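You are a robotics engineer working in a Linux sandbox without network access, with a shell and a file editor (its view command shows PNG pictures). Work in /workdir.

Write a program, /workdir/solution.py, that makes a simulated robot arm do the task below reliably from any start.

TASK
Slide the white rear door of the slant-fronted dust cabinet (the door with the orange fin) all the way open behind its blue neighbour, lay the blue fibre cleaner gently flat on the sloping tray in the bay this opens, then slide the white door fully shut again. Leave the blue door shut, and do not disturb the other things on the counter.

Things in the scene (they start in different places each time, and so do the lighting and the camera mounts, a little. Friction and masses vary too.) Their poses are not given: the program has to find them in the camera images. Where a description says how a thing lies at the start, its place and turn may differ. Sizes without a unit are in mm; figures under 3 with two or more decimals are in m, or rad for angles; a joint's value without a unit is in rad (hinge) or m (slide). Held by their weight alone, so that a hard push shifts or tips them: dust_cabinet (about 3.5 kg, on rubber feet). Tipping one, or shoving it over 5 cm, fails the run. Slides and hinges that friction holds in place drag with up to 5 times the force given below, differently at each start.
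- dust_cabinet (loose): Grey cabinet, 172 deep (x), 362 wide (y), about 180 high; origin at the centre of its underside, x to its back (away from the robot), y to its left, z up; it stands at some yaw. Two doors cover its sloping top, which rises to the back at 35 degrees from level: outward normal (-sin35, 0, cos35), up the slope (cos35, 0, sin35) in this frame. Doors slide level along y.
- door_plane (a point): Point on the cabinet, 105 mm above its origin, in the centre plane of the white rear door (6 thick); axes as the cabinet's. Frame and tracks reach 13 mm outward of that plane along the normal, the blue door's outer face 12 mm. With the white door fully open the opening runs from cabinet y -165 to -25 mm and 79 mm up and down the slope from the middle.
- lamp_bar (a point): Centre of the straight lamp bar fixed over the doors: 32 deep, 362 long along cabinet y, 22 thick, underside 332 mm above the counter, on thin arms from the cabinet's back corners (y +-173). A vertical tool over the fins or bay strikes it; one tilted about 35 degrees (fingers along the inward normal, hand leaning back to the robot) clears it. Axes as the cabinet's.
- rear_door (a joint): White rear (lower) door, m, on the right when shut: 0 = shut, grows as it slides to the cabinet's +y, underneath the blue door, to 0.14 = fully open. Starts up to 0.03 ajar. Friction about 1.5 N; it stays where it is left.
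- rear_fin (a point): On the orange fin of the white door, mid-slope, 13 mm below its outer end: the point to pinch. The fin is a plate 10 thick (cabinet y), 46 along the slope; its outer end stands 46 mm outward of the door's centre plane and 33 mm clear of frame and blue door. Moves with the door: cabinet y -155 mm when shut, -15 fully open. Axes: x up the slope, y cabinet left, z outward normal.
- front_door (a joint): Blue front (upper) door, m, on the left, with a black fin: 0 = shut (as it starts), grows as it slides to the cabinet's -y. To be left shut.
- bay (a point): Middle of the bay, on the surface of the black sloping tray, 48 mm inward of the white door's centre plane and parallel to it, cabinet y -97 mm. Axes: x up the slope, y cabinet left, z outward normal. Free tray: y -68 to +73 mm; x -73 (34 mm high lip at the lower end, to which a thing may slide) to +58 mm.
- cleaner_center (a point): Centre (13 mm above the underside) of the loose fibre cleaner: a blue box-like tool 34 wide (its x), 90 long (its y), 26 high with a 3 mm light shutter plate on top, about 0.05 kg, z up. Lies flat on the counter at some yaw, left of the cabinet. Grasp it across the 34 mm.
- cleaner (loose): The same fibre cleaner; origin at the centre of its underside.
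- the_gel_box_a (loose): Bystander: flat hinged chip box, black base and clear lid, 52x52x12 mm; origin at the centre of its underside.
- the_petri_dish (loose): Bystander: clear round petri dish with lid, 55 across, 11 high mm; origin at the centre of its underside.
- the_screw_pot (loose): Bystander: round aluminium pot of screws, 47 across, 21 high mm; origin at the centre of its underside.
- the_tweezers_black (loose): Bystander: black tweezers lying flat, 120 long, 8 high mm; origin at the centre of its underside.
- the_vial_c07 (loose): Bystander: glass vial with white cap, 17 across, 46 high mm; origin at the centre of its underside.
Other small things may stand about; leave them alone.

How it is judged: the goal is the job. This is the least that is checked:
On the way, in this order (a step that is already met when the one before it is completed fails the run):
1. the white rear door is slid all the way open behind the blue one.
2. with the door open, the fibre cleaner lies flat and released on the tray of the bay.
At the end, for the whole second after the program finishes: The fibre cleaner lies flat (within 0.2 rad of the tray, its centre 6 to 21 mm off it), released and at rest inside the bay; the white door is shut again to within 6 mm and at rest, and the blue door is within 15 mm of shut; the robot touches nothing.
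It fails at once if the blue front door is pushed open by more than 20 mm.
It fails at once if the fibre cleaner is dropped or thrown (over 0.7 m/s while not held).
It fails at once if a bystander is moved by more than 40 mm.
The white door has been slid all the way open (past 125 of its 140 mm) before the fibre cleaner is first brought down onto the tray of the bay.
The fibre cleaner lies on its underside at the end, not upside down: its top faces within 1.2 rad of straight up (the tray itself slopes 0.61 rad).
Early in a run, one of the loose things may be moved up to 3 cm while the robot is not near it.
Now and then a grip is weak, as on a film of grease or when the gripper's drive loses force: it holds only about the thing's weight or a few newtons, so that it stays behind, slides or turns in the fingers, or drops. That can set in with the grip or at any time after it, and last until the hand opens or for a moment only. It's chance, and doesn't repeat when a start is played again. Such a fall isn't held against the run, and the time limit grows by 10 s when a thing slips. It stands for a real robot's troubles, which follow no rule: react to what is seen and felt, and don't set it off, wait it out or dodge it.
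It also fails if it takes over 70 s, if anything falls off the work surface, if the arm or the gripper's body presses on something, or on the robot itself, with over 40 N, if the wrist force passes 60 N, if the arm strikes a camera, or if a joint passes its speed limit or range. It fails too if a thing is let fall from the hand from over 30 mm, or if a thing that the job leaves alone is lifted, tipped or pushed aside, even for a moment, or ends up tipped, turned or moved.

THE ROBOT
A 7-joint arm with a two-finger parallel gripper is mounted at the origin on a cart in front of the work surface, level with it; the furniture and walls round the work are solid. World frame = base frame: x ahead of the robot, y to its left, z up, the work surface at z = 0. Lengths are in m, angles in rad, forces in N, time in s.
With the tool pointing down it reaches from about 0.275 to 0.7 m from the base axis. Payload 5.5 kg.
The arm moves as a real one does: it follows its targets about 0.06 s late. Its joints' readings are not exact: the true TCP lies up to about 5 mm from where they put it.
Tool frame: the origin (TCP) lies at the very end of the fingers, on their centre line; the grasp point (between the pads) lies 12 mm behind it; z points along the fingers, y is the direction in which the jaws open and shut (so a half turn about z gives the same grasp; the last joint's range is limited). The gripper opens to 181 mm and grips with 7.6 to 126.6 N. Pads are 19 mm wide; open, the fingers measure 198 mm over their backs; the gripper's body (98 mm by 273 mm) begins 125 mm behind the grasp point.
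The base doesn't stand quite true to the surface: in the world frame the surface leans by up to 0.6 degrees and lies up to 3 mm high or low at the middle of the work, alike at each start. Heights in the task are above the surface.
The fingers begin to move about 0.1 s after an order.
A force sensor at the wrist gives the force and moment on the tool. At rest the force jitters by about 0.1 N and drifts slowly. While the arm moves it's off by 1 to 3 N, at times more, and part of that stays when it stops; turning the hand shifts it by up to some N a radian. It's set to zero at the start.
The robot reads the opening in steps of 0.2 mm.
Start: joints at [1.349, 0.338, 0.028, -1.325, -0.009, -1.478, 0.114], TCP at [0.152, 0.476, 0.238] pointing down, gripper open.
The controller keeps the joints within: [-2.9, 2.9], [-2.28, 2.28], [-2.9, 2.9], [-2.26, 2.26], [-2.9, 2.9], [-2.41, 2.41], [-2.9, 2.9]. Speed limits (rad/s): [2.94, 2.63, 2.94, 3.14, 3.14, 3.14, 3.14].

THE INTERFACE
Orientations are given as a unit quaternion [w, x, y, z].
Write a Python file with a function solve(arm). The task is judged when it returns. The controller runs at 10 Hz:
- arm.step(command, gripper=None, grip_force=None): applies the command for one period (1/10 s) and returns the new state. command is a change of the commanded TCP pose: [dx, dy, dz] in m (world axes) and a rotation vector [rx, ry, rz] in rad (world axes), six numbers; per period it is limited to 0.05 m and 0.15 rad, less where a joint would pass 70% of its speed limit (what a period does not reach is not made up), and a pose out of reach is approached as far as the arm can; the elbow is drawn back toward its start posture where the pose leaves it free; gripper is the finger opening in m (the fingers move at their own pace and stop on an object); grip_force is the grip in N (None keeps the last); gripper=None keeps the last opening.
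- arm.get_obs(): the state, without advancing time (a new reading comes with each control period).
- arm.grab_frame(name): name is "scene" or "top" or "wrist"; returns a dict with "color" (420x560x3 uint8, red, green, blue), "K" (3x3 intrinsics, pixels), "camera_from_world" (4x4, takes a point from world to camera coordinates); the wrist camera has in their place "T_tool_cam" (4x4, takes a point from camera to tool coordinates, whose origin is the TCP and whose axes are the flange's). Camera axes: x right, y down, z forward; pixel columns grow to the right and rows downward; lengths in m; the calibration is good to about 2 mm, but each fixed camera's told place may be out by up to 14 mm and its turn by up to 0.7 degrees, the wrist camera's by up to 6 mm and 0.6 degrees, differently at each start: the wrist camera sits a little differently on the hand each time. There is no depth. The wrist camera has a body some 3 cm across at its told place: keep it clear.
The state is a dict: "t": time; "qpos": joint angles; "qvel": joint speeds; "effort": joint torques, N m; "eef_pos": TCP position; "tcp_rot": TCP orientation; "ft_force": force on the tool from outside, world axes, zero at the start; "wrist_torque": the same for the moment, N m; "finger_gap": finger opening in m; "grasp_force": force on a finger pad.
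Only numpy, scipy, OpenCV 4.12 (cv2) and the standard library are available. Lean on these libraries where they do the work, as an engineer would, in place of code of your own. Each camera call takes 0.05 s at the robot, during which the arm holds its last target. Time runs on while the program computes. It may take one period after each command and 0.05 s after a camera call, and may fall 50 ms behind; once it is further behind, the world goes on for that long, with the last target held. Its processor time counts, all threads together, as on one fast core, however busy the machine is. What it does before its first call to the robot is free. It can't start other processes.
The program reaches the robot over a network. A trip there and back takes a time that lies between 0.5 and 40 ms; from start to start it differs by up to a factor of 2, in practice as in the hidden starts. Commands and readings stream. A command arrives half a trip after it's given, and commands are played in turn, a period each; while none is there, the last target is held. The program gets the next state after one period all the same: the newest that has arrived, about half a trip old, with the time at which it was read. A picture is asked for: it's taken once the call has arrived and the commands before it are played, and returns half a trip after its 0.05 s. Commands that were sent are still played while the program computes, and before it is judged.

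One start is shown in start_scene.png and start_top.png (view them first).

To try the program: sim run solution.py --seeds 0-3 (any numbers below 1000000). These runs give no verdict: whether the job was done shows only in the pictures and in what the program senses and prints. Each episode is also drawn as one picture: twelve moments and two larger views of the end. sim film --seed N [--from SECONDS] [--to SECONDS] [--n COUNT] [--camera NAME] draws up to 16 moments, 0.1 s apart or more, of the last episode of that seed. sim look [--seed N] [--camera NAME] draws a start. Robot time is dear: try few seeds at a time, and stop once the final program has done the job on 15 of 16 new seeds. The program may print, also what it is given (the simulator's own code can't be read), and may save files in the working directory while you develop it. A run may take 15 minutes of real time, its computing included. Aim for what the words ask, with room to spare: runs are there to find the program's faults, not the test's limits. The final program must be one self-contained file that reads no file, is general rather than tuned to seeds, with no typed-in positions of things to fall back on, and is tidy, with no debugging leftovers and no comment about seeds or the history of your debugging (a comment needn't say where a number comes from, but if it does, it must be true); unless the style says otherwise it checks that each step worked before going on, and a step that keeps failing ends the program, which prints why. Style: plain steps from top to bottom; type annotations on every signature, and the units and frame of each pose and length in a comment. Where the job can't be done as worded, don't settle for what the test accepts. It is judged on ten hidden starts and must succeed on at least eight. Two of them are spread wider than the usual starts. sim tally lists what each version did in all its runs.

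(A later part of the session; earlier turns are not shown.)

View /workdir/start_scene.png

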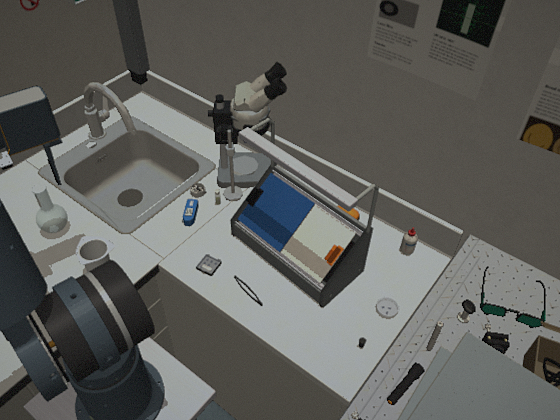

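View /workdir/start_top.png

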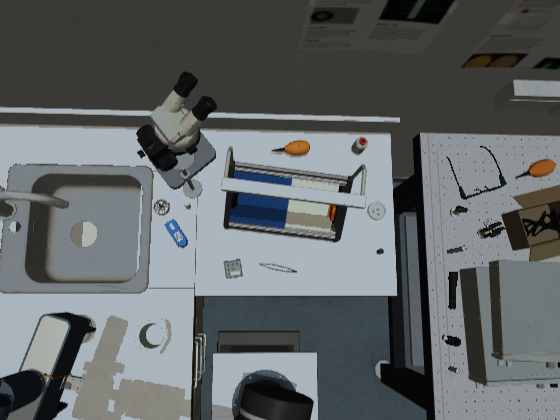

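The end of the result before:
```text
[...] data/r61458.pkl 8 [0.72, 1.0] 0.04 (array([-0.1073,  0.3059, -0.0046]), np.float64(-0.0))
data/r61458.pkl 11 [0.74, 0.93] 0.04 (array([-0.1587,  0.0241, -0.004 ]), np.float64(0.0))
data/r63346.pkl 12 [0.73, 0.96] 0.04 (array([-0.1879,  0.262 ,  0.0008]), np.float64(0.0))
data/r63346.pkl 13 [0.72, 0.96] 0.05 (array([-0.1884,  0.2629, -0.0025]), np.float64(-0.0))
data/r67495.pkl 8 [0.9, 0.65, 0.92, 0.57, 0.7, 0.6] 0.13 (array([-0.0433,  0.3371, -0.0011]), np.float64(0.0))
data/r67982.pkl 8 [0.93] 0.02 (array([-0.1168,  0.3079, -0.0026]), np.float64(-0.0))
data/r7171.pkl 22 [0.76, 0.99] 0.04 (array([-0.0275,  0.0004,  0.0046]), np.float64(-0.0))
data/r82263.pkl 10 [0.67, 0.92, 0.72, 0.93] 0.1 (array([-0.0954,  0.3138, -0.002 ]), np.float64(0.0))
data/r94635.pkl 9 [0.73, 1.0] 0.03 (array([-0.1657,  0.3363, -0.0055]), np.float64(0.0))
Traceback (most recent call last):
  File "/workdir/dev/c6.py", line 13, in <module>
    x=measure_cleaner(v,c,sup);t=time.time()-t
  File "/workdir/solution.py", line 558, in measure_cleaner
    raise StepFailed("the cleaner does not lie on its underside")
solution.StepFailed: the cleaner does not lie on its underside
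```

```bash
cd /workdir && wc -l solution.py && awk 'length>116' solution.py | wc -l && cat solution.py | sed -n 1,480p
```

```bash
cd /workdir && sed -n 481,1000p solution.py
```

```text
972 solution.py
0
"""Open the dust cabinet's white door, lay the fibre cleaner on the tray, shut the door.

Lengths are in m, angles in rad, forces in N, times in s. A pose is a 4x4 matrix that takes
points from the frame it names to the frame its comment gives. Frames:
  world    the robot's base: x ahead, y left, z up
  tool     origin at the fingertips: z along the fingers, y along the jaws, x to the wrist camera
  cabinet  origin at the centre of its underside: x to its back, y to its left, z up
  slope    origin in the middle of the white door's centre plane: x up the slope, y left, z outward
  cleaner  origin at the centre of its underside: x along its length to its nose, z up
"""
from __future__ import annotations

import itertools
from collections.abc import Callable, Sequence
from dataclasses import dataclass
from typing import Any, NoReturn

import cv2
import numpy as np
from scipy.ndimage import map_coordinates
from scipy.optimize import least_squares
from scipy.spatial.transform import Rotation

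Array = np.ndarray
Span = tuple[float, float]


class StepFailed(Exception):
    """A step of the job did not work; the message says why."""


class Blocked(StepFailed):
    """The hand met something in its way."""


class GripLost(StepFailed):
    """The fingers do not hold the cleaner; it has to be picked up afresh."""


# ---------------------------------------------------------------- geometry


def pose(xyz: Sequence[float] | Array = (0, 0, 0), rotvec: Sequence[float] | Array = (0, 0, 0)) -> Array:
    """Pose from a position (m) and a rotation vector (rad), both in the parent frame."""
    result = np.eye(4)
    result[:3, :3] = cv2.Rodrigues(np.array(rotvec, float))[0]
    result[:3, 3] = xyz
    return result


def tool_pose(xyz: Sequence[float] | Array, tilt: float = 0.0, yaw: float = 0.0) -> Array:
    """Tool pose at xyz (m, parent frame), fingers along -z, hand leaning to -x by tilt (rad)."""
    return pose(xyz, (0, 0, yaw)) @ pose(rotvec=(0, -tilt, 0)) @ pose(rotvec=(np.pi, 0, 0))


def apply(transform: Array, points: Array) -> Array:
    """Points (m) taken from a pose's own frame to its parent frame."""
    return points @ transform[:3, :3].T + transform[:3, 3]


def relative(frame: Array, other: Array) -> Array:
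    """The pose `other` seen from `frame`; both are given in one parent frame."""
    return np.linalg.inv(frame) @ other


def difference(start: Array, end: Array) -> Array:
    """Shift (m) and rotation vector (rad) from one pose to another, in their parent's axes."""
    turn = Rotation.from_matrix(end[:3, :3] @ start[:3, :3].T)
    return np.r_[end[:3, 3] - start[:3, 3], turn.as_rotvec()]


def displaced(start: Array, change: Array) -> Array:
    """A pose after a shift (m) and a rotation vector (rad), both in its parent's axes."""
    result = pose(rotvec=change[3:]) @ start
    result[:3, 3] = start[:3, 3] + change[:3]
    return result


def heading(frame: Array) -> float:
    """Direction of a pose's x axis about its parent's z axis (rad)."""
    return float(np.arctan2(frame[1, 0], frame[0, 0]))


def box(x: Span, y: Span, z: Span) -> Array:
    """Corners of a box, in the unit and frame of its spans."""
    return np.array(list(itertools.product(x, y, z)), float)


# ---------------------------------------------------------------- shapes and settings

PERIOD = 0.1  # s, one command
ATTEMPTS = 3  # tries at a step before the program gives up

SLOPE_ANGLE = np.radians(35)  # rad, doors and tray from level
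SLOPE = pose((0, 0, 0.105), (0, -SLOPE_ANGLE, 0))  # slope frame in the cabinet frame
CABINET_BACK_X, CABINET_SIDE_Y = 0.086, 0.181  # m, cabinet frame; front and right mirror them
BLUE_DOOR = box((-0.0815, 0.0815), (-0.0045, 0.163), (0.006, 0.012))  # m, slope frame, visible part
LAMP_FRONT_X, LAMP_UNDERSIDE_Z = -0.037, 0.332  # m, cabinet frame
FIN_SHUT_Y = -0.155  # m, slope frame
FIN_SOLIDS = [  # m, slope frame moved along y to the fin: its blade and its foot
    box((-0.023, 0.023), (-0.005, 0.005), (0.003, 0.043)),
    box((-0.027, 0.027), (-0.009, 0.009), (0.003, 0.006)),
]
DOOR_SHUT, DOOR_OPEN = 0.0, 0.14  # m, travel of the white door along slope y
MOST_DOOR_FRICTION = 7.5  # N
DOOR_TOLERANCE = 0.004  # m, from an end of that travel
TRAY = pose((0, -0.097, -0.048))  # middle of the tray's surface in the slope frame
TRAY_X, TRAY_Y = (-0.073, 0.058), (-0.068, 0.073)  # m, free tray, from its middle along slope x and y
CLEANER = np.vstack([  # m, cleaner frame: its body and the tip of its tapered nose
    box((-0.0442, 0.030), (-0.0164, 0.0164), (0.001, 0.024)),
    box((0.0442, 0.0442), (-0.0083, 0.0083), (0.001, 0.024)),
])
CLEANER_LENGTH, CLEANER_WIDTH = 0.09, 0.034  # m, cleaner x and y
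SHUTTER = box((0.002, 0.020), (-0.006, 0.006), (0.029, 0.029))  # m, cleaner frame: middle of the light plate
HAND = np.vstack([  # m, tool frame: points over the gripper's body, and the wrist camera's corners
    list(itertools.product(np.linspace(-0.03, 0.03, 5), np.linspace(-0.137, 0.137, 40), (-0.27, -0.137))),
    box((0.055, 0.091), (0.002, 0.038), (-0.262, -0.226)),
])

SURVEY = tool_pose((-0.11, -0.06, 0.18), tilt=0.35)  # cabinet frame: both doors in the wrist view
SURVEY_SPREAD = (0.03, 0.03, 0.004, 0.004, 0.004, 0.05)  # m along and rad about the cabinet's axes
CLOSE_SPREAD = (0.01, 0.01, 0.0002, 0.0002, 0.0002, 0.002)  # the same, for a close view of part of it
FIN_TILT = -0.07  # rad, slope frame: a little more upright than the normal, to spare the elbow
FIN_HOLD_Z, FIN_CLEAR_Z = 0.026, 0.072  # m, slope frame: fingertips on the fin and above it
FIN_GAP = 0.036  # m of finger opening on the way to and from the fin
FIN_HOLD_GAP = 0.012  # m: 1 mm of play each side, or the stiff arm lifts and drags the cabinet
GRIP, LIGHT_GRIP = 25.0, 8.0  # N; the light one lets the cleaner settle flat on what it touches
AISLE_X, AISLE_END_Y = -0.17, 0.31  # m, cabinet frame: lane along the front, and its left end
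CARRY_Z = 0.072  # m, cabinet frame: fingertips high enough for the cleaner to pass over the small things
WORK_LIMIT_X = 0.64  # m, world frame: beside the cabinet, the counter beyond this holds tall equipment
DRAW_LEAN = 0.4  # rad, hand leaning back from upright while it draws the cleaner nearer
GRASP_Z = 0.011  # m, cleaner frame: fingertips when they hold it
SPARE_GAP = 0.016  # m of finger opening beyond the size of what is gripped
CLEANER_GAP = CLEANER_WIDTH + SPARE_GAP  # m
LAY_X = -0.019  # m, from the tray's middle along slope x: just short of the lip
BAY_CLEAR_Z = 0.092  # m, above the tray along slope z: a held cleaner is outside the frame
BAY_VIEW_Z = 0.114  # m, above the tray along slope z: the whole bay is in the wrist view


def finger_solids(gap: float) -> list[Array]:
    """The last 50 mm of each finger (m, tool frame) at a finger opening (m)."""
    finger = np.vstack([box((-0.009, 0.009), (0, 0.008), (0, 0)),
                        box((-0.009, 0.009), (0, 0.011), (-0.05, -0.05))])
    return [(finger + (0, gap / 2, 0)) * (1, side, 1) for side in (1, -1)]


def hand_solids(gap: float) -> list[Array]:
    """Parts of the hand that block the wrist view (m, tool frame) at a finger opening (m)."""
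    shank = box((-0.012, 0.012), (gap / 2, gap / 2 + 0.016), (-0.137, -0.05))
    body = box((-0.2, 0.028), (-0.137, 0.137), (-0.137, -0.137))
    return [*finger_solids(gap), shank, shank * (1, -1, 1), body]


# ---------------------------------------------------------------- pictures


@dataclass
class View:
    """One picture and the camera that took it."""

    rgb: Array
    intrinsics: Array  # 3x3, pixels
    from_world: Array  # world frame in the camera frame
    clear: Array  # true at the pixels that the hand does not block

    @classmethod
    def of(cls, frame: dict[str, Array], from_world: Array) -> View:
        """The view in a grabbed frame, given the world frame in its camera's frame."""
        rgb = white_balanced(frame["color"])
        return cls(rgb, frame["K"], from_world, np.ones(rgb.shape[:2], bool))

    def project(self, points: Array) -> Array:
        """Pixels of points (m, world frame)."""
        rays = apply(self.from_world, points) @ self.intrinsics.T
        return rays[:, :2] / rays[:, 2:]

    def on_plane(self, pixels: Array, plane: Array) -> Array:
        """Where pixels' rays meet z = 0 of a pose (world frame); m, in that pose's frame."""
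        camera = np.linalg.inv(self.from_world @ plane)
        rays = np.c_[pixels, np.ones(len(pixels))] @ np.linalg.inv(self.intrinsics).T @ camera[:3, :3].T
        return camera[:3, 3] - rays * camera[2, 3] / rays[:, 2:]

    def covered_by(self, solids: list[Array], margin: int) -> Array:
        """Mask of the pixels within margin (pixels) of convex solids (m, world frame)."""
        mask = np.zeros(self.clear.shape, np.uint8)
        for solid in solids:
            cv2.fillConvexPoly(mask, cv2.convexHull(self.project(solid).round().astype(np.int32)), 1)
        return cv2.dilate(mask, np.ones((2 * margin + 1, 2 * margin + 1), np.uint8)) > 0


@dataclass
class Colour:
    """Where one colour shows in a view."""

    view: View
    mask: Array  # true at the pixels of that colour
    strength: Array  # falls across the colour's border; places the border within a pixel

    def blobs(self) -> list[Array]:
        """Convex outlines (pixels) of the patches of this colour, largest first."""
        contours, _ = cv2.findContours(self.mask.astype(np.uint8), cv2.RETR_EXTERNAL, cv2.CHAIN_APPROX_SIMPLE)
        hulls = sorted(map(cv2.convexHull, contours), key=cv2.contourArea, reverse=True)
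        return [hull[:, 0] for hull in hulls if cv2.contourArea(hull) > 40]


def white_balanced(rgb: Array) -> Array:
    """A picture without the tint of the light, taking most of its bright pixels to be grey."""
    pixels = rgb[::6, ::6].reshape(-1, 3) + 1.0
    bright = pixels[pixels.min(axis=1) >= np.percentile(pixels.min(axis=1), 70)]
    tint = np.median(bright / bright.mean(axis=1, keepdims=True), axis=0)
    return cv2.transform(rgb, np.diag(tint.min() / tint))


def coloured(view: View, hues: tuple[int, int], strong: int, weak: int) -> Colour:
    """A colour given by a range of OpenCV hues and by its strongest and weakest RGB channels."""
    strength = view.rgb[..., strong].astype(np.float32) - view.rgb[..., weak]
    hsv = cv2.cvtColor(cv2.GaussianBlur(view.rgb, (3, 3), 0.7), cv2.COLOR_RGB2HSV)
    mask = cv2.inRange(hsv, (hues[0], 95, 20), (hues[1], 255, 255)) > 0
    return Colour(view, mask & (strength > 12) & view.clear, strength)


def blue(view: View) -> Colour:
    """The blue of the front door and of the cleaner."""
    return coloured(view, (101, 120), strong=2, weak=0)


def orange(view: View) -> Colour:
    """The orange of the fin."""
    return coloured(view, (4, 20), strong=0, weak=2)


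def dark(view: View) -> Colour:
    """The black of the fingers against the counter."""
    grey = cv2.cvtColor(view.rgb, cv2.COLOR_RGB2GRAY).astype(np.float32)
    return Colour(view, grey < 0.36 * np.percentile(grey, 75), -grey)


@dataclass
class Match:
    """Spots on a model's outline, each paired with a spot on a colour's border."""

    weights: Array  # each spot as a mix of the model's corners
    normals: Array  # outward directions in the picture
    pixels: Array  # the paired spots on the border
    visible: int  # spots that should have found a border


def outline_spots(corners: Array, sizes: list[int]) -> tuple[Array, Array]:
    """Weights and normals of spots round convex solids, from their corners (pixels) and counts."""
    firsts = np.cumsum([0, *sizes])
    hulls = [a + cv2.convexHull(corners[a:b], returnPoints=False)[:, 0] for a, b in itertools.pairwise(firsts)]
    unit = np.eye(len(corners))
    weights, normals = [], []
    for hull in hulls:
        others = [corners[other] for other in hulls if other is not hull]
        for a, b in zip(hull, np.roll(hull, -1)):
            edge = corners[b] - corners[a]
            length = float(np.hypot(*edge))
            for share in np.linspace(0, 1, min(int(length / 3), 24) + 2)[1:-1]:
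                spot = (corners[a] + share * edge).tolist()
                if all(cv2.pointPolygonTest(other, spot, False) < 0 for other in others):
                    weights.append((1 - share) * unit[a] + share * unit[b])
                    normals.append([edge[1] / length, -edge[0] / length])
    return np.reshape(weights, (-1, len(corners))), np.reshape(normals, (-1, 2))


def match_outline(colour: Colour, solids: list[Array], reach: int) -> Match:
    """Pair the outline of solids (m, world frame) with the nearest border within reach (pixels)."""
    view, corners = colour.view, np.vstack(solids)
    weights, normals = outline_spots(view.project(corners).astype(np.float32), [len(s) for s in solids])
    spots = view.project(weights @ corners)
    offsets = np.arange(-reach - 3, reach + 3.1, 0.5)  # pixels along each normal
    middles = offsets[:-1] + 0.25
    scan = (spots[:, None] + offsets[:, None] * normals[:, None]).T[::-1]
    inside = map_coordinates(colour.mask, scan, order=0).T
    clear = map_coordinates(view.clear, scan, order=0).T
    strength = map_coordinates(colour.strength, scan, order=1).T
    leaving = inside[:, :-1] & ~inside[:, 1:] & clear[:, 1:] & (abs(middles) <= reach)
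    border = middles[np.where(leaving, abs(middles), np.inf).argmin(axis=1)]
    fall = np.maximum(-np.diff(strength), 0) ** 2 * (abs(middles - border[:, None]) <= 2.5)
    found = leaving.any(axis=1) & (fall.sum(axis=1) > 0)
    shift = fall[found] @ middles / fall[found].sum(axis=1)
    return Match(weights[found], normals[found], spots[found] + shift[:, None] * normals[found],
                 int(clear[:, len(offsets) // 2].sum()))


def fit_outlines(colours: list[Colour], model: Callable[[Array], list[list[Array]]],
                 spread: Sequence[float], reaches: Sequence[int]) -> tuple[Array, float]:
    """Find the parameters that lay a model's outlines on the borders of colours.

    model gives convex solids (m, world frame) for each colour; spread is how far each parameter
    may be from zero; reaches (pixels) narrow the search pass by pass. Also returns the share of
    the visible outline that agrees with the picture, for the colour that fits worst.
    """
    def misses(trial: Array) -> list[Array]:
        return [((colour.view.project(match.weights @ np.vstack(solids)) - match.pixels) * match.normals).sum(1)
                for colour, match, solids in zip(colours, matches, model(trial * spread))]

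    def residuals(trial: Array) -> Array:
        return np.r_[np.arcsinh(np.concatenate(misses(trial)) * 4 / reach), trial]

    best = np.zeros(len(spread))
    for reach in reaches:
        matches = [match_outline(colour, solids, reach) for colour, solids in zip(colours, model(best * spread))]
        best = least_squares(residuals, best, method="lm", ftol=1e-3, max_nfev=12 * (len(spread) + 1)).x
    agreement = min((abs(miss) < 1.5).sum() / max(match.visible, 12) for miss, match in zip(misses(best), matches))
    return best * spread, float(agreement)


def fit_pose(colour: Colour, solids: list[Array], guess: Array, spread: Sequence[float],
             reaches: Sequence[int]) -> tuple[Array, float]:
    """Pose (world frame) and agreement of rigid solids (m, own frame), starting from a guess.

    spread is the guess's uncertainty along (m) and about (rad) its own three axes.
    """
    def model(change: Array) -> list[list[Array]]:
        placed = guess @ pose(change[:3], change[3:])
        return [[apply(placed, solid) for solid in solids]]

    change, agreement = fit_outlines([colour], model, spread, reaches)
    return guess @ pose(change[:3], change[3:]), agreement


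# ---------------------------------------------------------------- the robot


class Robot:
    """The arm, its gripper and its cameras. All poses are in the world frame."""

    def __init__(self, arm: Any) -> None:
        self.arm = arm
        self.state = arm.get_obs()
        self.target = self.tool  # last commanded tool pose
        self.camera_mount = np.eye(4)  # tool frame: from the wrist camera's told place to its true one
        self.grip = GRIP  # N, sent with every command
        self.carrying = False

    @property
    def tool(self) -> Array:
        """Measured tool pose."""
        turn = Rotation.from_quat(self.state["tcp_rot"], scalar_first=True)
        return pose(self.state["eef_pos"], turn.as_rotvec())

    @property
    def force(self) -> Array:
        """Outside force on the tool (N, world axes)."""
        return np.array(self.state["ft_force"])

    @property
    def gap(self) -> float:
        """Finger opening (m)."""
        return float(self.state["finger_gap"])

    def report(self, message: str) -> None:
        """Print a message with the time."""
        print(f"{self.state['t']:.1f} s: {message}")

    def send(self, change: Array, gap: float | None = None) -> None:
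        """Play a change of pose (m and rad, world axes) and an opening (m); watch what is carried."""
        self.state = self.arm.step(change, gripper=gap, grip_force=self.grip)
        if self.carrying and self.gap < CLEANER_WIDTH / 2:
            self.carrying = False
            raise GripLost("the cleaner slipped out of the fingers")

    def step_to(self, target: Array) -> None:
        """Command a nearby tool pose for one period."""
        change, self.target = difference(self.target, target), target
        self.send(change)

    def wait(self, periods: int) -> None:
        """Hold the target for some periods."""
        for _ in range(periods):
            self.send(np.zeros(6))

    def move(self, goal: Array, speed: float = 0.3, limit: float = 20.0) -> None:
        """Go straight to a tool pose at up to speed (m/s); back off if the force grows by limit (N)."""
        start, allowed = self.target, np.linalg.norm(self.force) + limit
        change = difference(start, goal)
        duration = 1.5 * max(np.linalg.norm(change[:3]) / speed, np.linalg.norm(change[3:]) / 1.4, 0.25)
        phase = np.linspace(0, 1, int(np.ceil(duration / PERIOD)) + 1)
        path = [displaced(start, change * share) for share in 3 * phase ** 2 - 2 * phase ** 3]
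        for index in range(1, len(path)):
            self.step_to(path[index])
            if np.linalg.norm(self.force) > allowed:
                for earlier in path[index - 1::-1][:5]:
                    self.step_to(earlier)
                raise Blocked("the hand met something in its way")

    def approach(self, goal: Array) -> bool:
        """Go slowly to a tool pose close to things; if anything is touched, go back and return false."""
        start = self.target
        try:
            self.move(goal, speed=0.07, limit=7.0)
        except Blocked:
            self.move(start, speed=0.1)
            return False
        return True

    def settle(self) -> None:
        """Let the arm come to rest, and make up what it fell short of its target."""
        self.wait(3)
        for _ in range(4):
            error = difference(self.tool, self.target)
            if np.linalg.norm(error[:3]) < 0.003 and np.linalg.norm(error[3:]) < 0.01:
                return
            self.send(0.8 * error)
            self.wait(3)
        raise StepFailed("the arm cannot reach the pose it needs")

    def set_fingers(self, gap: float, grip: float = GRIP) -> None:
        """Order a finger opening (m) and grip (N), and wait until the fingers stop."""
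        self.carrying, self.grip = False, grip
        self.send(np.zeros(6), gap)
        self.wait(1)
        for _ in range(15):
            before = self.gap
            self.wait(1)
            if abs(self.gap - before) < 0.0005 or abs(self.gap - gap) < 0.002:
                return

    def fixed_view(self, name: str) -> View:
        """A picture from the scene or the top camera."""
        frame = self.arm.grab_frame(name)
        return View.of(frame, frame["camera_from_world"])

    def wrist_view(self) -> View:
        """A picture from the wrist camera, with the hand masked out."""
        frame = self.arm.grab_frame("wrist")
        self.state = self.arm.get_obs()
        camera = self.tool @ self.camera_mount @ frame["T_tool_cam"]
        view = View.of(frame, np.linalg.inv(camera))
        view.clear = ~view.covered_by([apply(self.tool, solid) for solid in hand_solids(self.gap)], margin=3)
        return view


# ---------------------------------------------------------------- finding things


@dataclass
class Cabinet:
    """What is known of the cabinet; every look at it renews this."""

    frame: Array  # cabinet frame in the world frame
    door: float = DOOR_SHUT  # m, how far the white door is open

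    @property
    def slope(self) -> Array:
        """Slope frame in the world frame."""
        return self.frame @ SLOPE

    @property
    def tray(self) -> Array:
        """Middle of the tray's surface, with the slope's axes, in the world frame."""
        return self.slope @ TRAY


def calibrate_wrist_camera(robot: Robot) -> None:
    """Find how the wrist camera sits on the hand from where it sees the fingers."""
    for _ in range(ATTEMPTS):
        view = robot.wrist_view()
        view.clear[:] = True
        fingers, agreement = fit_pose(dark(view), finger_solids(robot.gap), robot.tool,
                                      (0.003, 0.003, 0.003, 0.005, 0.005, 0.005), (12, 6, 3, 3))
        if agreement > 0.5:
            robot.camera_mount = relative(fingers, robot.tool)
            return
        robot.move(pose((0.03, -0.03, 0)) @ robot.target)  # m, world axes: to another background
        robot.settle()
    raise StepFailed("the wrist camera cannot make out the fingers")


def find_cabinet(robot: Robot) -> Cabinet:
    """Place the cabinet to a few centimetres from its blue door in the fixed cameras."""
    door = apply(SLOPE, BLUE_DOOR)  # m, cabinet frame
    middle = door.mean(axis=0)
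    places = []  # x, y (m) and yaw (rad) in the world frame, one per camera
    for name in ("scene", "top"):
        colour = blue(robot.fixed_view(name))
        bridge = np.ones((19, 1), np.uint8)  # pixels: spans the lamp bar or its shadow across the door
        colour.mask = cv2.morphologyEx(colour.mask.astype(np.uint8), cv2.MORPH_CLOSE, bridge) > 0
```

```text
        for blob in colour.blobs()[:3]:
            spot = colour.view.on_plane(np.array([cv2.minAreaRect(blob)[0]]), pose((0, 0, middle[2])))[0]
            fits = [fit_pose(colour, [door], pose(spot, (0, 0, yaw)) @ pose(middle * (-1, -1, 0)),
                             (0.03, 0.03, 0.001, 0.001, 0.001, 0.3), (12, 6, 3)) for yaw in (-0.25, 0.25)]
            frame, agreement = max(fits, key=lambda fit: fit[1])
            if agreement > 0.5:
                places.append((*frame[:2, 3], heading(frame)))
                break
    if not places:
        raise StepFailed("neither fixed camera shows the cabinet's blue door")
    x, y, yaw = np.mean(places, axis=0)
    return Cabinet(pose((x, y, 0), (0, 0, yaw)))


def measure_cabinet(view: View, cabinet: Cabinet, spread: Sequence[float] = CLOSE_SPREAD) -> bool:
    """Renew the cabinet's pose, known to a spread, and the white door's travel; false if not seen."""
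    door_colour, fin_colour = blue(view), orange(view)
    guess, _ = fit_pose(door_colour, [apply(SLOPE, BLUE_DOOR)], cabinet.frame,
                        (*spread[:2], 1e-4, 1e-4, 1e-4, spread[5]), (40, 16, 6))
    halfway_up_fin = guess @ SLOPE @ pose((0, FIN_SHUT_Y, 0.02))
    spots = [view.on_plane(np.array([cv2.minAreaRect(blob)[0]]), halfway_up_fin)[0] for blob in fin_colour.blobs()]
    travels = [y for x, y, _ in spots if abs(x) < 0.03 and DOOR_SHUT - 0.02 < y < DOOR_OPEN + 0.02]
    if not travels:
        return False

    def model(change: Array) -> list[list[Array]]:
        slope = guess @ pose(change[:3], change[3:6]) @ SLOPE
        fin = slope @ pose((0, FIN_SHUT_Y + travels[0] + change[6], 0))
        return [[apply(slope, BLUE_DOOR)], [apply(fin, solid) for solid in FIN_SOLIDS]]

    change, agreement = fit_outlines([door_colour, fin_colour], model, (*spread, 0.01), (8, 4, 3))
    if agreement < 0.5:
        return False
    cabinet.frame = guess @ pose(change[:3], change[3:6])
    cabinet.door = float(travels[0] + change[6])
    return True


def cleaner_colour(view: View, cabinet: Cabinet) -> Colour:
    """The blue in a view that is not the blue door."""
    colour = blue(view)
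    door = view.covered_by([apply(cabinet.slope, BLUE_DOOR)], margin=10)
    colour.mask &= ~door
    return colour


def spot_cleaner(colour: Colour, support: Array) -> Array | None:
    """Rough pose (world frame) of a cleaner-sized patch on z = 0 of a support (world frame)."""
    for blob in colour.blobs():
        outline = colour.view.on_plane(blob, support @ pose((0, 0, 0.02)))[:, :2].astype(np.float32)
        centre, sides, degrees = cv2.minAreaRect(outline)
        yaw = np.radians(degrees if sides[0] > sides[1] else degrees + 90)
        spot = support @ pose((*centre, 0), (0, 0, yaw))
        within_reach = np.hypot(*spot[:2, 3]) < 0.8  # m from the base axis
        if within_reach and 0.015 < min(sides) < 0.065 and 0.05 < max(sides) < 0.12:  # m
            return spot
    return None


def measure_cleaner(view: View, cabinet: Cabinet, support: Array) -> Array | None:
    """Pose (world frame) of the cleaner on a support (world frame), flat or with one end propped up."""
    colour = cleaner_colour(view, cabinet)
    spot = spot_cleaner(colour, support)
    if spot is None:
        return None
    fits = []
    for pitch, yaw in itertools.product((0.0, -0.35, 0.35), (0, np.pi)):  # rad, about the spot's y and z
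        guess = spot @ pose((0, 0, 0.045 * abs(pitch)), (0, 0, yaw)) @ pose(rotvec=(0, pitch, 0))
        spread = (0.02, 0.02, 0.004, 0.02, 0.1, 0.2) if pitch else (0.02, 0.02, 0.002, 0.005, 0.01, 0.2)
        cleaner, agreement = fit_pose(colour, [CLEANER], guess, spread, (14, 6, 3, 3))
        fits.append((cleaner, agreement - 0.1 if pitch else agreement))  # flat wins a close call
        if agreement > 0.92:  # good enough to skip the other guesses
            break
    cleaner, agreement = max(fits, key=lambda fit: fit[1])
    if agreement < 0.6:
        return None
    plates = [view.covered_by([apply(cleaner, SHUTTER * (end, 1, 1))], margin=0) for end in (1, -1)]
    if all(colour.mask[plate].mean() > 0.6 for plate in plates):
        raise StepFailed("the cleaner does not lie on its underside")
    return cleaner


def measure_held_cleaner(robot: Robot, cabinet: Cabinet) -> Array | None:
    """Pose (tool frame) of the cleaner between the fingers; None if it no longer sits squarely."""
    colour = cleaner_colour(robot.wrist_view(), cabinet)
    fits = [fit_pose(colour, [CLEANER], robot.tool @ np.linalg.inv(tool_pose((0, 0, GRASP_Z), yaw=yaw)),
                     (0.01, 0.002, 0.004, 0.005, 0.1, 0.01), (20, 8, 3, 3)) for yaw in (0, np.pi)]
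    cleaner, agreement = max(fits, key=lambda fit: fit[1])
    held = relative(robot.tool, cleaner)  # m, tool frame; held[2, 0] is the sine of its pitch
    square = agreement > 0.6 and abs(held[0, 3]) < 0.012 and held[2, 3] < 0.021 and abs(held[2, 0]) < 0.3
    return held if square else None


# ---------------------------------------------------------------- the door


def over_fin(cabinet: Cabinet, height: float) -> Array:
    """Tool pose (world frame) in line with the fin, fingertips at a height (m, slope z)."""
    return cabinet.slope @ tool_pose((0, FIN_SHUT_Y + cabinet.door, height), FIN_TILT)


def survey_cabinet(robot: Robot, cabinet: Cabinet) -> None:
    """Measure the cabinet from in front of the lamp, again if it was not where it was thought to be."""
    robot.send(np.zeros(6), FIN_GAP)
    for _ in range(ATTEMPTS + 1):
        robot.move(cabinet.frame @ SURVEY, speed=0.4)
        robot.settle()
        seen = measure_cabinet(robot.wrist_view(), cabinet, SURVEY_SPREAD)
        if not seen:
            cabinet.frame = cabinet.frame @ pose((-0.02, 0, 0))  # m: from further back the lamp hides less
        elif np.linalg.norm(difference(robot.target, cabinet.frame @ SURVEY)[:3]) < 0.02:
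            return
    raise StepFailed("the wrist camera cannot make out the blue door and the orange fin")


def line_up_with_fin(robot: Robot, cabinet: Cabinet) -> None:
    """Bring the open fingers just above the fin, and see that they are."""
    for _ in range(ATTEMPTS):
        robot.send(np.zeros(6), FIN_GAP)
        robot.move(over_fin(cabinet, FIN_CLEAR_Z), speed=0.2)
        robot.settle()
        seen = measure_cabinet(robot.wrist_view(), cabinet)
        if seen and np.linalg.norm(difference(robot.target, over_fin(cabinet, FIN_CLEAR_Z))[:3]) < 0.008:
            return
        survey_cabinet(robot, cabinet)
    raise StepFailed("the fingers cannot be lined up with the fin")


def drag_to_stop(robot: Robot, cabinet: Cabinet, end: float) -> None:
    """Drag the door by its fin toward an end of its travel (m) until its stop is felt."""
    sign = np.sign(end - cabinet.door)
    along = sign * cabinet.slope[:3, 1]  # world axes
    stride, frictions = 0.0, [MOST_DOOR_FRICTION]  # m per period; N
    for _ in range(60):
        distance = sign * (FIN_SHUT_Y + end - relative(cabinet.slope, robot.tool)[1, 3])  # m to the stop
        drag = -robot.force @ along  # N
        if distance > 0.004 and stride > 0:
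            frictions.append(drag)
        if distance < -0.005 or drag > (16.0 if distance > 0.004 else np.median(frictions[-9:]) + 2.5):
            break
        stride = min(stride + 0.002, 0.009, max(0.001, 0.25 * (distance - stride - 0.001)))
        robot.step_to(pose(along * stride) @ robot.target)
    robot.step_to(pose(along * -0.001) @ robot.target)


def slide_door(robot: Robot, cabinet: Cabinet, end: float) -> None:
    """Take the fin between the fingers and slide the white door to an end of its travel (m).

    The travel is read against the blue door's edge, so it also shows that door to be still shut.
    """
    for _ in range(ATTEMPTS):
        line_up_with_fin(robot, cabinet)
        lead = pose(cabinet.slope[:3, 1] * 0.001 * np.sign(end - cabinet.door))  # m: never close against the stop
        if not robot.approach(lead @ over_fin(cabinet, FIN_HOLD_Z)):
            robot.report("the fingers touched something on the way to the fin")
            survey_cabinet(robot, cabinet)
            continue
        robot.set_fingers(FIN_HOLD_GAP)
        drag_to_stop(robot, cabinet, end)
        robot.set_fingers(FIN_GAP)
        robot.move(pose(cabinet.slope[:3, 2] * (FIN_CLEAR_Z - FIN_HOLD_Z)) @ robot.target, speed=0.12)
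        robot.wait(3)
        if not measure_cabinet(robot.wrist_view(), cabinet):
            survey_cabinet(robot, cabinet)
        robot.report(f"the white door is {cabinet.door * 1000:.1f} mm open")
        if abs(cabinet.door - end) < DOOR_TOLERANCE:
            return
    raise StepFailed(f"the white door stays {abs(cabinet.door - end) * 1000:.0f} mm from its stop")


# ---------------------------------------------------------------- the cleaner


def is_beside(cabinet: Cabinet, thing: Array) -> bool:
    """Whether a pose (world frame) is to the left of the cabinet."""
    return bool(relative(cabinet.frame, thing)[1, 3] > CABINET_SIDE_Y)


def leaning(robot: Robot) -> bool:
    """Whether the hand is tilted from upright."""
    return bool(robot.target[2, 2] > -np.cos(0.15))


def at_doors(robot: Robot, cabinet: Cabinet) -> bool:
    """Whether the hand is tilted for work at the doors, rather than over the counter."""
    return leaning(robot) and not is_beside(cabinet, robot.target)


def leave_doors(robot: Robot, cabinet: Cabinet) -> None:
    """Draw the hand back from over the doors and stand it upright in front of the lamp."""
    y = relative(cabinet.frame, robot.target)[1, 3]  # m, cabinet frame
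    robot.move(cabinet.frame @ tool_pose((AISLE_X, y, 0.12)))  # m, cabinet frame


def go_over_counter(robot: Robot, cabinet: Cabinet, goal: Array) -> None:
    """Go to a tool pose over the counter (world frame), turning the long hand only where it clears the lamp."""
    here, there = relative(cabinet.frame, robot.target), relative(cabinet.frame, goal)
    y = max(here[1, 3], there[1, 3])  # m, cabinet frame, as is the place to turn
    place = (AISLE_X, max(y, AISLE_END_Y), CARRY_Z) if y > CABINET_SIDE_Y else (AISLE_X - 0.025, y, CARRY_Z)
    robot.move(cabinet.frame @ tool_pose(place, yaw=heading(here)), speed=0.35)
    robot.move(cabinet.frame @ tool_pose(place, yaw=heading(there)))
    robot.move(goal)


def over_cleaner(support: Array, cleaner: Array, height: float, near_yaw: float, lean: float = 0.0) -> Array:
    """Tool pose for gripping the cleaner on a support, at a height (m) above its underside.

    Poses are in the world frame. Of the possible grips it is the one nearest near_yaw (rad, support
    frame). An upright hand grips across the cleaner; one that leans (rad) may also grip its ends.
    """
    lying = relative(support, cleaner)
    period = np.pi / 2 if lean else np.pi
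    yaw = near_yaw + (heading(lying) - near_yaw + period / 2) % period - period / 2
    return support @ tool_pose(lying[:3, 3] + (0, 0, height), lean, yaw)


def grip_size(tool: Array, cleaner: Array) -> float:
    """Size (m) of the cleaner along the jaws; both poses are in the world frame."""
    return CLEANER_LENGTH if abs(tool[:3, 1] @ cleaner[:3, 0]) > 0.7 else CLEANER_WIDTH


def preferred_yaw(cabinet: Cabinet, cleaner: Array) -> float:
    """Yaw (rad, cabinet frame) near which to grip the cleaner (world frame), camera away from the cabinet."""
    return 1.07 if is_beside(cabinet, cleaner) else 0.0


def meets_cabinet(cabinet: Cabinet, tool: Array, gap: float) -> bool:
    """Whether the hand, at a tool pose (world frame) and a finger opening (m), touches cabinet or lamp."""
    hand = apply(relative(cabinet.frame, tool), np.vstack([HAND, *finger_solids(gap)]))  # m, cabinet frame
    x, y, z = apply(np.linalg.inv(SLOPE), hand).T  # m, slope frame
    over_fins = (abs(x) < 0.025) & ((abs(y + FIN_SHUT_Y) < 0.008) | (abs(y - FIN_SHUT_Y - cabinet.door) < 0.008))
    in_body = (abs(hand[:, 0]) < CABINET_BACK_X + 0.003) & (z < np.where(over_fins, 0.05, 0.016))
    in_lamp = (hand[:, 0] > LAMP_FRONT_X - 0.008) & (hand[:, 2] > LAMP_UNDERSIDE_Z - 0.008)
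    return bool(((in_body | in_lamp) & (abs(y) < CABINET_SIDE_Y + 0.008)).any())


def room_lacking(cabinet: Cabinet, cleaner: Array) -> float:
    """How far (m, world -x) the cleaner (world frame) must come for the upright hand to fit over it."""
    for distance in np.arange(0.0, 0.15, 0.01):
        moved = pose((-distance, 0, 0)) @ cleaner
        tools = [over_cleaner(cabinet.frame, moved, z, preferred_yaw(cabinet, moved)) for z in (GRASP_Z, CARRY_Z)]
        beyond = is_beside(cabinet, moved) and apply(tools[0], HAND)[:, 0].max() > WORK_LIMIT_X
        if not beyond and not any(meets_cabinet(cabinet, tool, CLEANER_GAP) for tool in tools):
            return float(distance)
    raise StepFailed("there is no room for the hand over the cleaner")


def find_cleaner(robot: Robot, cabinet: Cabinet) -> Array:
    """Rough pose (world frame) of the cleaner on the counter."""
    for lookout_y in (None, 0.25, -0.05):  # m, cabinet frame; first from where the hand is
        if lookout_y is not None:
            go_over_counter(robot, cabinet, cabinet.frame @ tool_pose((-0.23, lookout_y, 0.2)))
        robot.wait(2)
        for name in ("top", "wrist", "scene"):
            view = robot.wrist_view() if name == "wrist" else robot.fixed_view(name)
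            cleaner = spot_cleaner(cleaner_colour(view, cabinet), cabinet.frame)
            if cleaner is None:
                continue
            x, y = abs(relative(cabinet.frame, cleaner)[:2, 3])  # m, cabinet frame
            if x > CABINET_BACK_X or y > CABINET_SIDE_Y:
                return cleaner
    raise StepFailed("no camera shows the cleaner on the counter")


def line_up_with_cleaner(robot: Robot, cabinet: Cabinet, cleaner: Array, lean: float = 0.0) -> Array:
    """Bring the hand, with a lean (rad), above the cleaner's rough pose; returns its true one (world frame)."""
    hover = over_cleaner(cabinet.frame, cleaner, CARRY_Z, 0.0 if lean else preferred_yaw(cabinet, cleaner), lean)
    robot.send(np.zeros(6), grip_size(hover, cleaner) + SPARE_GAP)
    away = difference(robot.target, hover)
    if np.linalg.norm(away[:2]) > 0.05 or np.linalg.norm(away[3:]) > 0.3:
        go_over_counter(robot, cabinet, hover @ pose((-0.02, 0, 0)))  # m, tool frame: to see all of it
    for _ in range(ATTEMPTS + 1):
        robot.settle()
        seen = measure_cleaner(robot.wrist_view(), cabinet, cabinet.frame)
        if seen is None:
            robot.move(robot.target @ pose((-0.025, 0, 0)))  # m, tool frame: it may be hidden under the hand
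            continue
        hover = over_cleaner(cabinet.frame, seen, CARRY_Z, heading(relative(cabinet.frame, robot.target)), lean)
        error = difference(robot.target, hover)
        if np.linalg.norm(error[:2]) < 0.006 and np.linalg.norm(error[3:]) < 0.1:
            return seen
        if meets_cabinet(cabinet, hover, robot.gap):
            raise StepFailed("the cleaner lies too close to the cabinet for the hand")
        robot.move(hover, speed=0.15, limit=10.0)
    raise StepFailed("the wrist camera cannot make out the cleaner on the counter")


def grip_and_lift(robot: Robot, grasp: Array, rise: float, size: float = CLEANER_WIDTH) -> None:
    """Grip the cleaner over a size (m) at a tool pose (world frame) and lift it by rise (m, tool -z)."""
    if abs(robot.gap - size - SPARE_GAP) > 0.002:
        robot.set_fingers(size + SPARE_GAP)
    if not robot.approach(grasp):
        raise GripLost("the fingers touched something on the way to the cleaner")
    robot.settle()
    robot.set_fingers(0.0, LIGHT_GRIP)
    gripped = abs(robot.gap - size) < 0.004
    if not gripped:
        robot.set_fingers(size + SPARE_GAP)
    robot.carrying = gripped
    robot.move(grasp @ pose((0, 0, -rise)), speed=0.12)
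    robot.grip = GRIP
    robot.wait(2)
    if not gripped:
        raise GripLost("the fingers did not close on the cleaner")


def grip_on_counter(robot: Robot, cabinet: Cabinet, cleaner: Array, lean: float = 0.0) -> None:
    """From above the cleaner (world frame), with a lean (rad), lift it off the counter."""
    grasp = over_cleaner(cabinet.frame, cleaner, GRASP_Z, heading(relative(cabinet.frame, robot.target)), lean)
    size = grip_size(grasp, cleaner)  # m
    if meets_cabinet(cabinet, grasp, size + SPARE_GAP):
        raise StepFailed("the cleaner lies too close to the cabinet for the hand")
    grip_and_lift(robot, grasp, CARRY_Z - GRASP_Z, size)


def set_down(robot: Robot, surface: Array, slow_from: float) -> bool:
    """Lower the cleaner along the fingers until it is borne, then let go; false if it was not borne.

    surface is a pose (world frame) whose z = 0 is what it is set on. The descent is a creep
    once the fingertips are within slow_from (m) of that.
    """
    unloaded, stride = robot.force, 0.0  # N, world axes; m per period
    for _ in range(90):
        height = relative(surface, robot.tool)[2, 3]  # m, fingertips
        if (unloaded - robot.force) @ robot.target[:3, 2] > 5.0 or height < -0.008:
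            break
        stride = min(stride + 0.002, 0.007, max(0.0006, 0.3 * (height - slow_from - stride)))
        if height < slow_from + 0.005:
            robot.grip = LIGHT_GRIP
        robot.step_to(robot.target @ pose((0, 0, stride)))
    if not -0.008 <= height < slow_from + 0.012:
        return False
    opening = robot.gap + SPARE_GAP  # m
    for _ in range(ATTEMPTS + 1):  # fingertips that press on the surface cannot open
        robot.step_to(robot.target @ pose((0, 0, -0.001)))
        robot.set_fingers(opening, LIGHT_GRIP)
        if robot.gap > opening - 0.004:
            return True
    raise StepFailed("the fingers do not open")


def put_back(robot: Robot, cabinet: Cabinet, hover: Array, hang: float = 0.03) -> NoReturn:
    """Return a badly held cleaner to the counter under a tool pose (world frame), to start afresh.

    hang is how far (m) it may reach below the fingertips.
    """
    if at_doors(robot, cabinet):
        leave_doors(robot, cabinet)
    if np.linalg.norm(difference(robot.target, hover)[:3]) > 0.01:
        go_over_counter(robot, cabinet, hover)
    robot.settle()
    if not set_down(robot, cabinet.frame, slow_from=hang + 0.003):
        raise StepFailed("the badly held cleaner cannot be set down")
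    robot.move(hover, speed=0.12)
    raise GripLost("the cleaner was badly held and has been set down again")


def draw_nearer(robot: Robot, cabinet: Cabinet, cleaner: Array) -> Array:
    """Move the cleaner toward the robot if the upright hand has no room over it.

    The hand does this side-on and leaning back. Takes and returns the cleaner's pose (world frame).
    """
    cleaner = line_up_with_cleaner(robot, cabinet, cleaner, DRAW_LEAN)
    distance = room_lacking(cabinet, cleaner)  # m
    if distance == 0:
        return cleaner
    shift = pose((-distance - 0.008, 0, 0))  # m, world axes
    grip_on_counter(robot, cabinet, cleaner, DRAW_LEAN)
    hover = shift @ robot.target
    robot.move(hover, speed=0.15)
    robot.settle()
    if not set_down(robot, cabinet.frame, slow_from=GRASP_Z + 0.002):
        raise StepFailed("there is no free counter to draw the cleaner onto")
    robot.move(hover, speed=0.15)
    robot.report(f"the cleaner has been drawn {-shift[0, 3] * 1000:.0f} mm nearer")
    return shift @ cleaner


def fetch_cleaner(robot: Robot, cabinet: Cabinet) -> Array:
    """Pick the cleaner off the counter and hold it over the bay; returns its pose (tool frame)."""
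    if at_doors(robot, cabinet):
        leave_doors(robot, cabinet)
    cleaner = find_cleaner(robot, cabinet)
    farthest = pose((0.03, 0, 0)) @ cleaner  # m, world axes: the rough pose may be this far out
    already_there = np.linalg.norm(difference(robot.target, cleaner)[:2]) < 0.04 and not leaning(robot)
    if is_beside(cabinet, cleaner) and not already_there and room_lacking(cabinet, farthest) > 0:
        cleaner = draw_nearer(robot, cabinet, cleaner)
    grip_on_counter(robot, cabinet, line_up_with_cleaner(robot, cabinet, cleaner))
    hover = robot.target
    if measure_held_cleaner(robot, cabinet) is None:
        put_back(robot, cabinet, hover)
    if robot.state["grasp_force"] < GRIP / 2:
        put_back(robot, cabinet, hover, hang=0.02)
    go_over_counter(robot, cabinet, cabinet.frame @ tool_pose((AISLE_X, TRAY[1, 3], CARRY_Z)))
    if measure_held_cleaner(robot, cabinet) is None:
        put_back(robot, cabinet, hover)
    robot.move(cabinet.frame @ tool_pose((-0.115, TRAY[1, 3], 0.115), tilt=0.3))  # m: over the front edge
    robot.move(cabinet.tray @ tool_pose((LAY_X, 0, BAY_CLEAR_Z)), speed=0.15)
    held = measure_held_cleaner(robot, cabinet)
    if held is None:
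        put_back(robot, cabinet, hover)
    return held


def regrip_in_bay(robot: Robot, cabinet: Cabinet, cleaner: Array) -> Array:
    """Lift a cleaner that lies badly in the bay (world frame); returns its pose (tool frame)."""
    grasp = relative(cabinet.tray, over_cleaner(cabinet.tray, cleaner, GRASP_Z / 2, near_yaw=0.0))  # tray frame
    if abs(heading(grasp)) > 0.4 or not -0.07 < grasp[0, 3] < 0.005 or abs(grasp[1, 3]) > 0.025:
        raise StepFailed("the cleaner lies badly in the bay, where the hand cannot get at it")
    off_lip = max(TRAY_X[0] + 0.018 - grasp[0, 3], 0.0)  # m along the cleaner: keeps the pads off the lip
    rise = BAY_CLEAR_Z - grasp[2, 3]  # m
    grasp = cabinet.tray @ grasp @ pose((off_lip, 0, 0))  # world frame
    robot.move(grasp @ pose((0, 0, -rise)), speed=0.15)
    grip_and_lift(robot, grasp, rise)
    return relative(grasp, cleaner)


def lay_on_tray(robot: Robot, cabinet: Cabinet, held: Array) -> None:
    """From over the bay, lay the cleaner (pose in the tool frame) on the tray and let go."""
    ahead = np.clip(held[0, 3], -0.015, 0.015)  # m, tool x: the cleaner's middle from the fingers'
    lowest = apply(held, CLEANER)[:, 2].max()  # m, tool z: its lowest corner beyond the fingertips
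    for _ in range(ATTEMPTS):
        robot.settle()
        if measure_cabinet(robot.wrist_view(), cabinet):
            robot.move(cabinet.tray @ tool_pose((LAY_X - ahead, 0, BAY_CLEAR_Z)), speed=0.1)
            robot.settle()
            if set_down(robot, cabinet.tray, slow_from=max(lowest, GRASP_Z) + 0.003):
                return
        robot.move(cabinet.tray @ tool_pose((LAY_X, 0, BAY_VIEW_Z)), speed=0.1)
    raise StepFailed("the way down to the tray is not clear")


def look_into_bay(robot: Robot, cabinet: Cabinet) -> Array | None:
    """Draw the fingers out of the bay; returns the cleaner's pose (world frame) if it is in there."""
    robot.move(cabinet.tray @ tool_pose((LAY_X, 0, BAY_VIEW_Z)), speed=0.15)
    robot.settle()
    cleaner = measure_cleaner(robot.wrist_view(), cabinet, cabinet.tray)
    if cleaner is None or np.abs(relative(cabinet.tray, cleaner)[:2, 3]).max() > 0.075:
        return None
    return cleaner


def lies_well(cabinet: Cabinet, cleaner: Array) -> bool:
    """Whether the cleaner (world frame) is flat on the free part of the tray."""
    lying = relative(cabinet.tray, cleaner)
    corners = apply(lying, CLEANER)  # m, from the tray's middle
    low, high = np.transpose([TRAY_X, TRAY_Y]) + [[-0.007], [0.007]]  # m, widened by the camera's error
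    inside = (corners[:, :2] > low).all() and (corners[:, :2] < high).all()
    return bool(inside and lying[2, 2] > np.cos(0.2) and abs(lying[2, 3]) < 0.009)


def recover_from_slip(robot: Robot, cabinet: Cabinet) -> None:
    """Lift the empty fingers clear of a cleaner that may lie just under them, and open them."""
    support, clear = (cabinet.tray, BAY_CLEAR_Z) if at_doors(robot, cabinet) else (cabinet.frame, CARRY_Z)
    rise = max(clear - relative(support, robot.target)[2, 3], 0.0)  # m along the support's z
    robot.move(pose(support[:3, 2] * rise) @ robot.target, speed=0.12)
    robot.set_fingers(CLEANER_GAP)


def stow_cleaner(robot: Robot, cabinet: Cabinet) -> None:
    """Bring the cleaner to lie flat on the tray, picking it up again if it slips."""
    in_bay = None  # cleaner in the world frame, once it has been seen in the bay
    for _ in range(ATTEMPTS + 1):
        try:
            held = fetch_cleaner(robot, cabinet) if in_bay is None else regrip_in_bay(robot, cabinet, in_bay)
            lay_on_tray(robot, cabinet, held)
        except GripLost as reason:
            robot.report(str(reason))
            recover_from_slip(robot, cabinet)
        in_bay = look_into_bay(robot, cabinet) if at_doors(robot, cabinet) else None
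        if in_bay is not None and lies_well(cabinet, in_bay):
            robot.report("the cleaner lies flat on the tray")
            return
    raise StepFailed("the cleaner could not be brought to lie on the tray")


# ---------------------------------------------------------------- the job


def solve(arm: Any) -> None:
    """Do the job; a step that keeps failing ends it, and the reason is printed."""
    robot = Robot(arm)
    try:
        calibrate_wrist_camera(robot)
        cabinet = find_cabinet(robot)
        survey_cabinet(robot, cabinet)
        slide_door(robot, cabinet, DOOR_OPEN)
        stow_cleaner(robot, cabinet)
        slide_door(robot, cabinet, DOOR_SHUT)
        robot.report("done")
    except StepFailed as reason:
        robot.report(f"stopped: {reason}")
```

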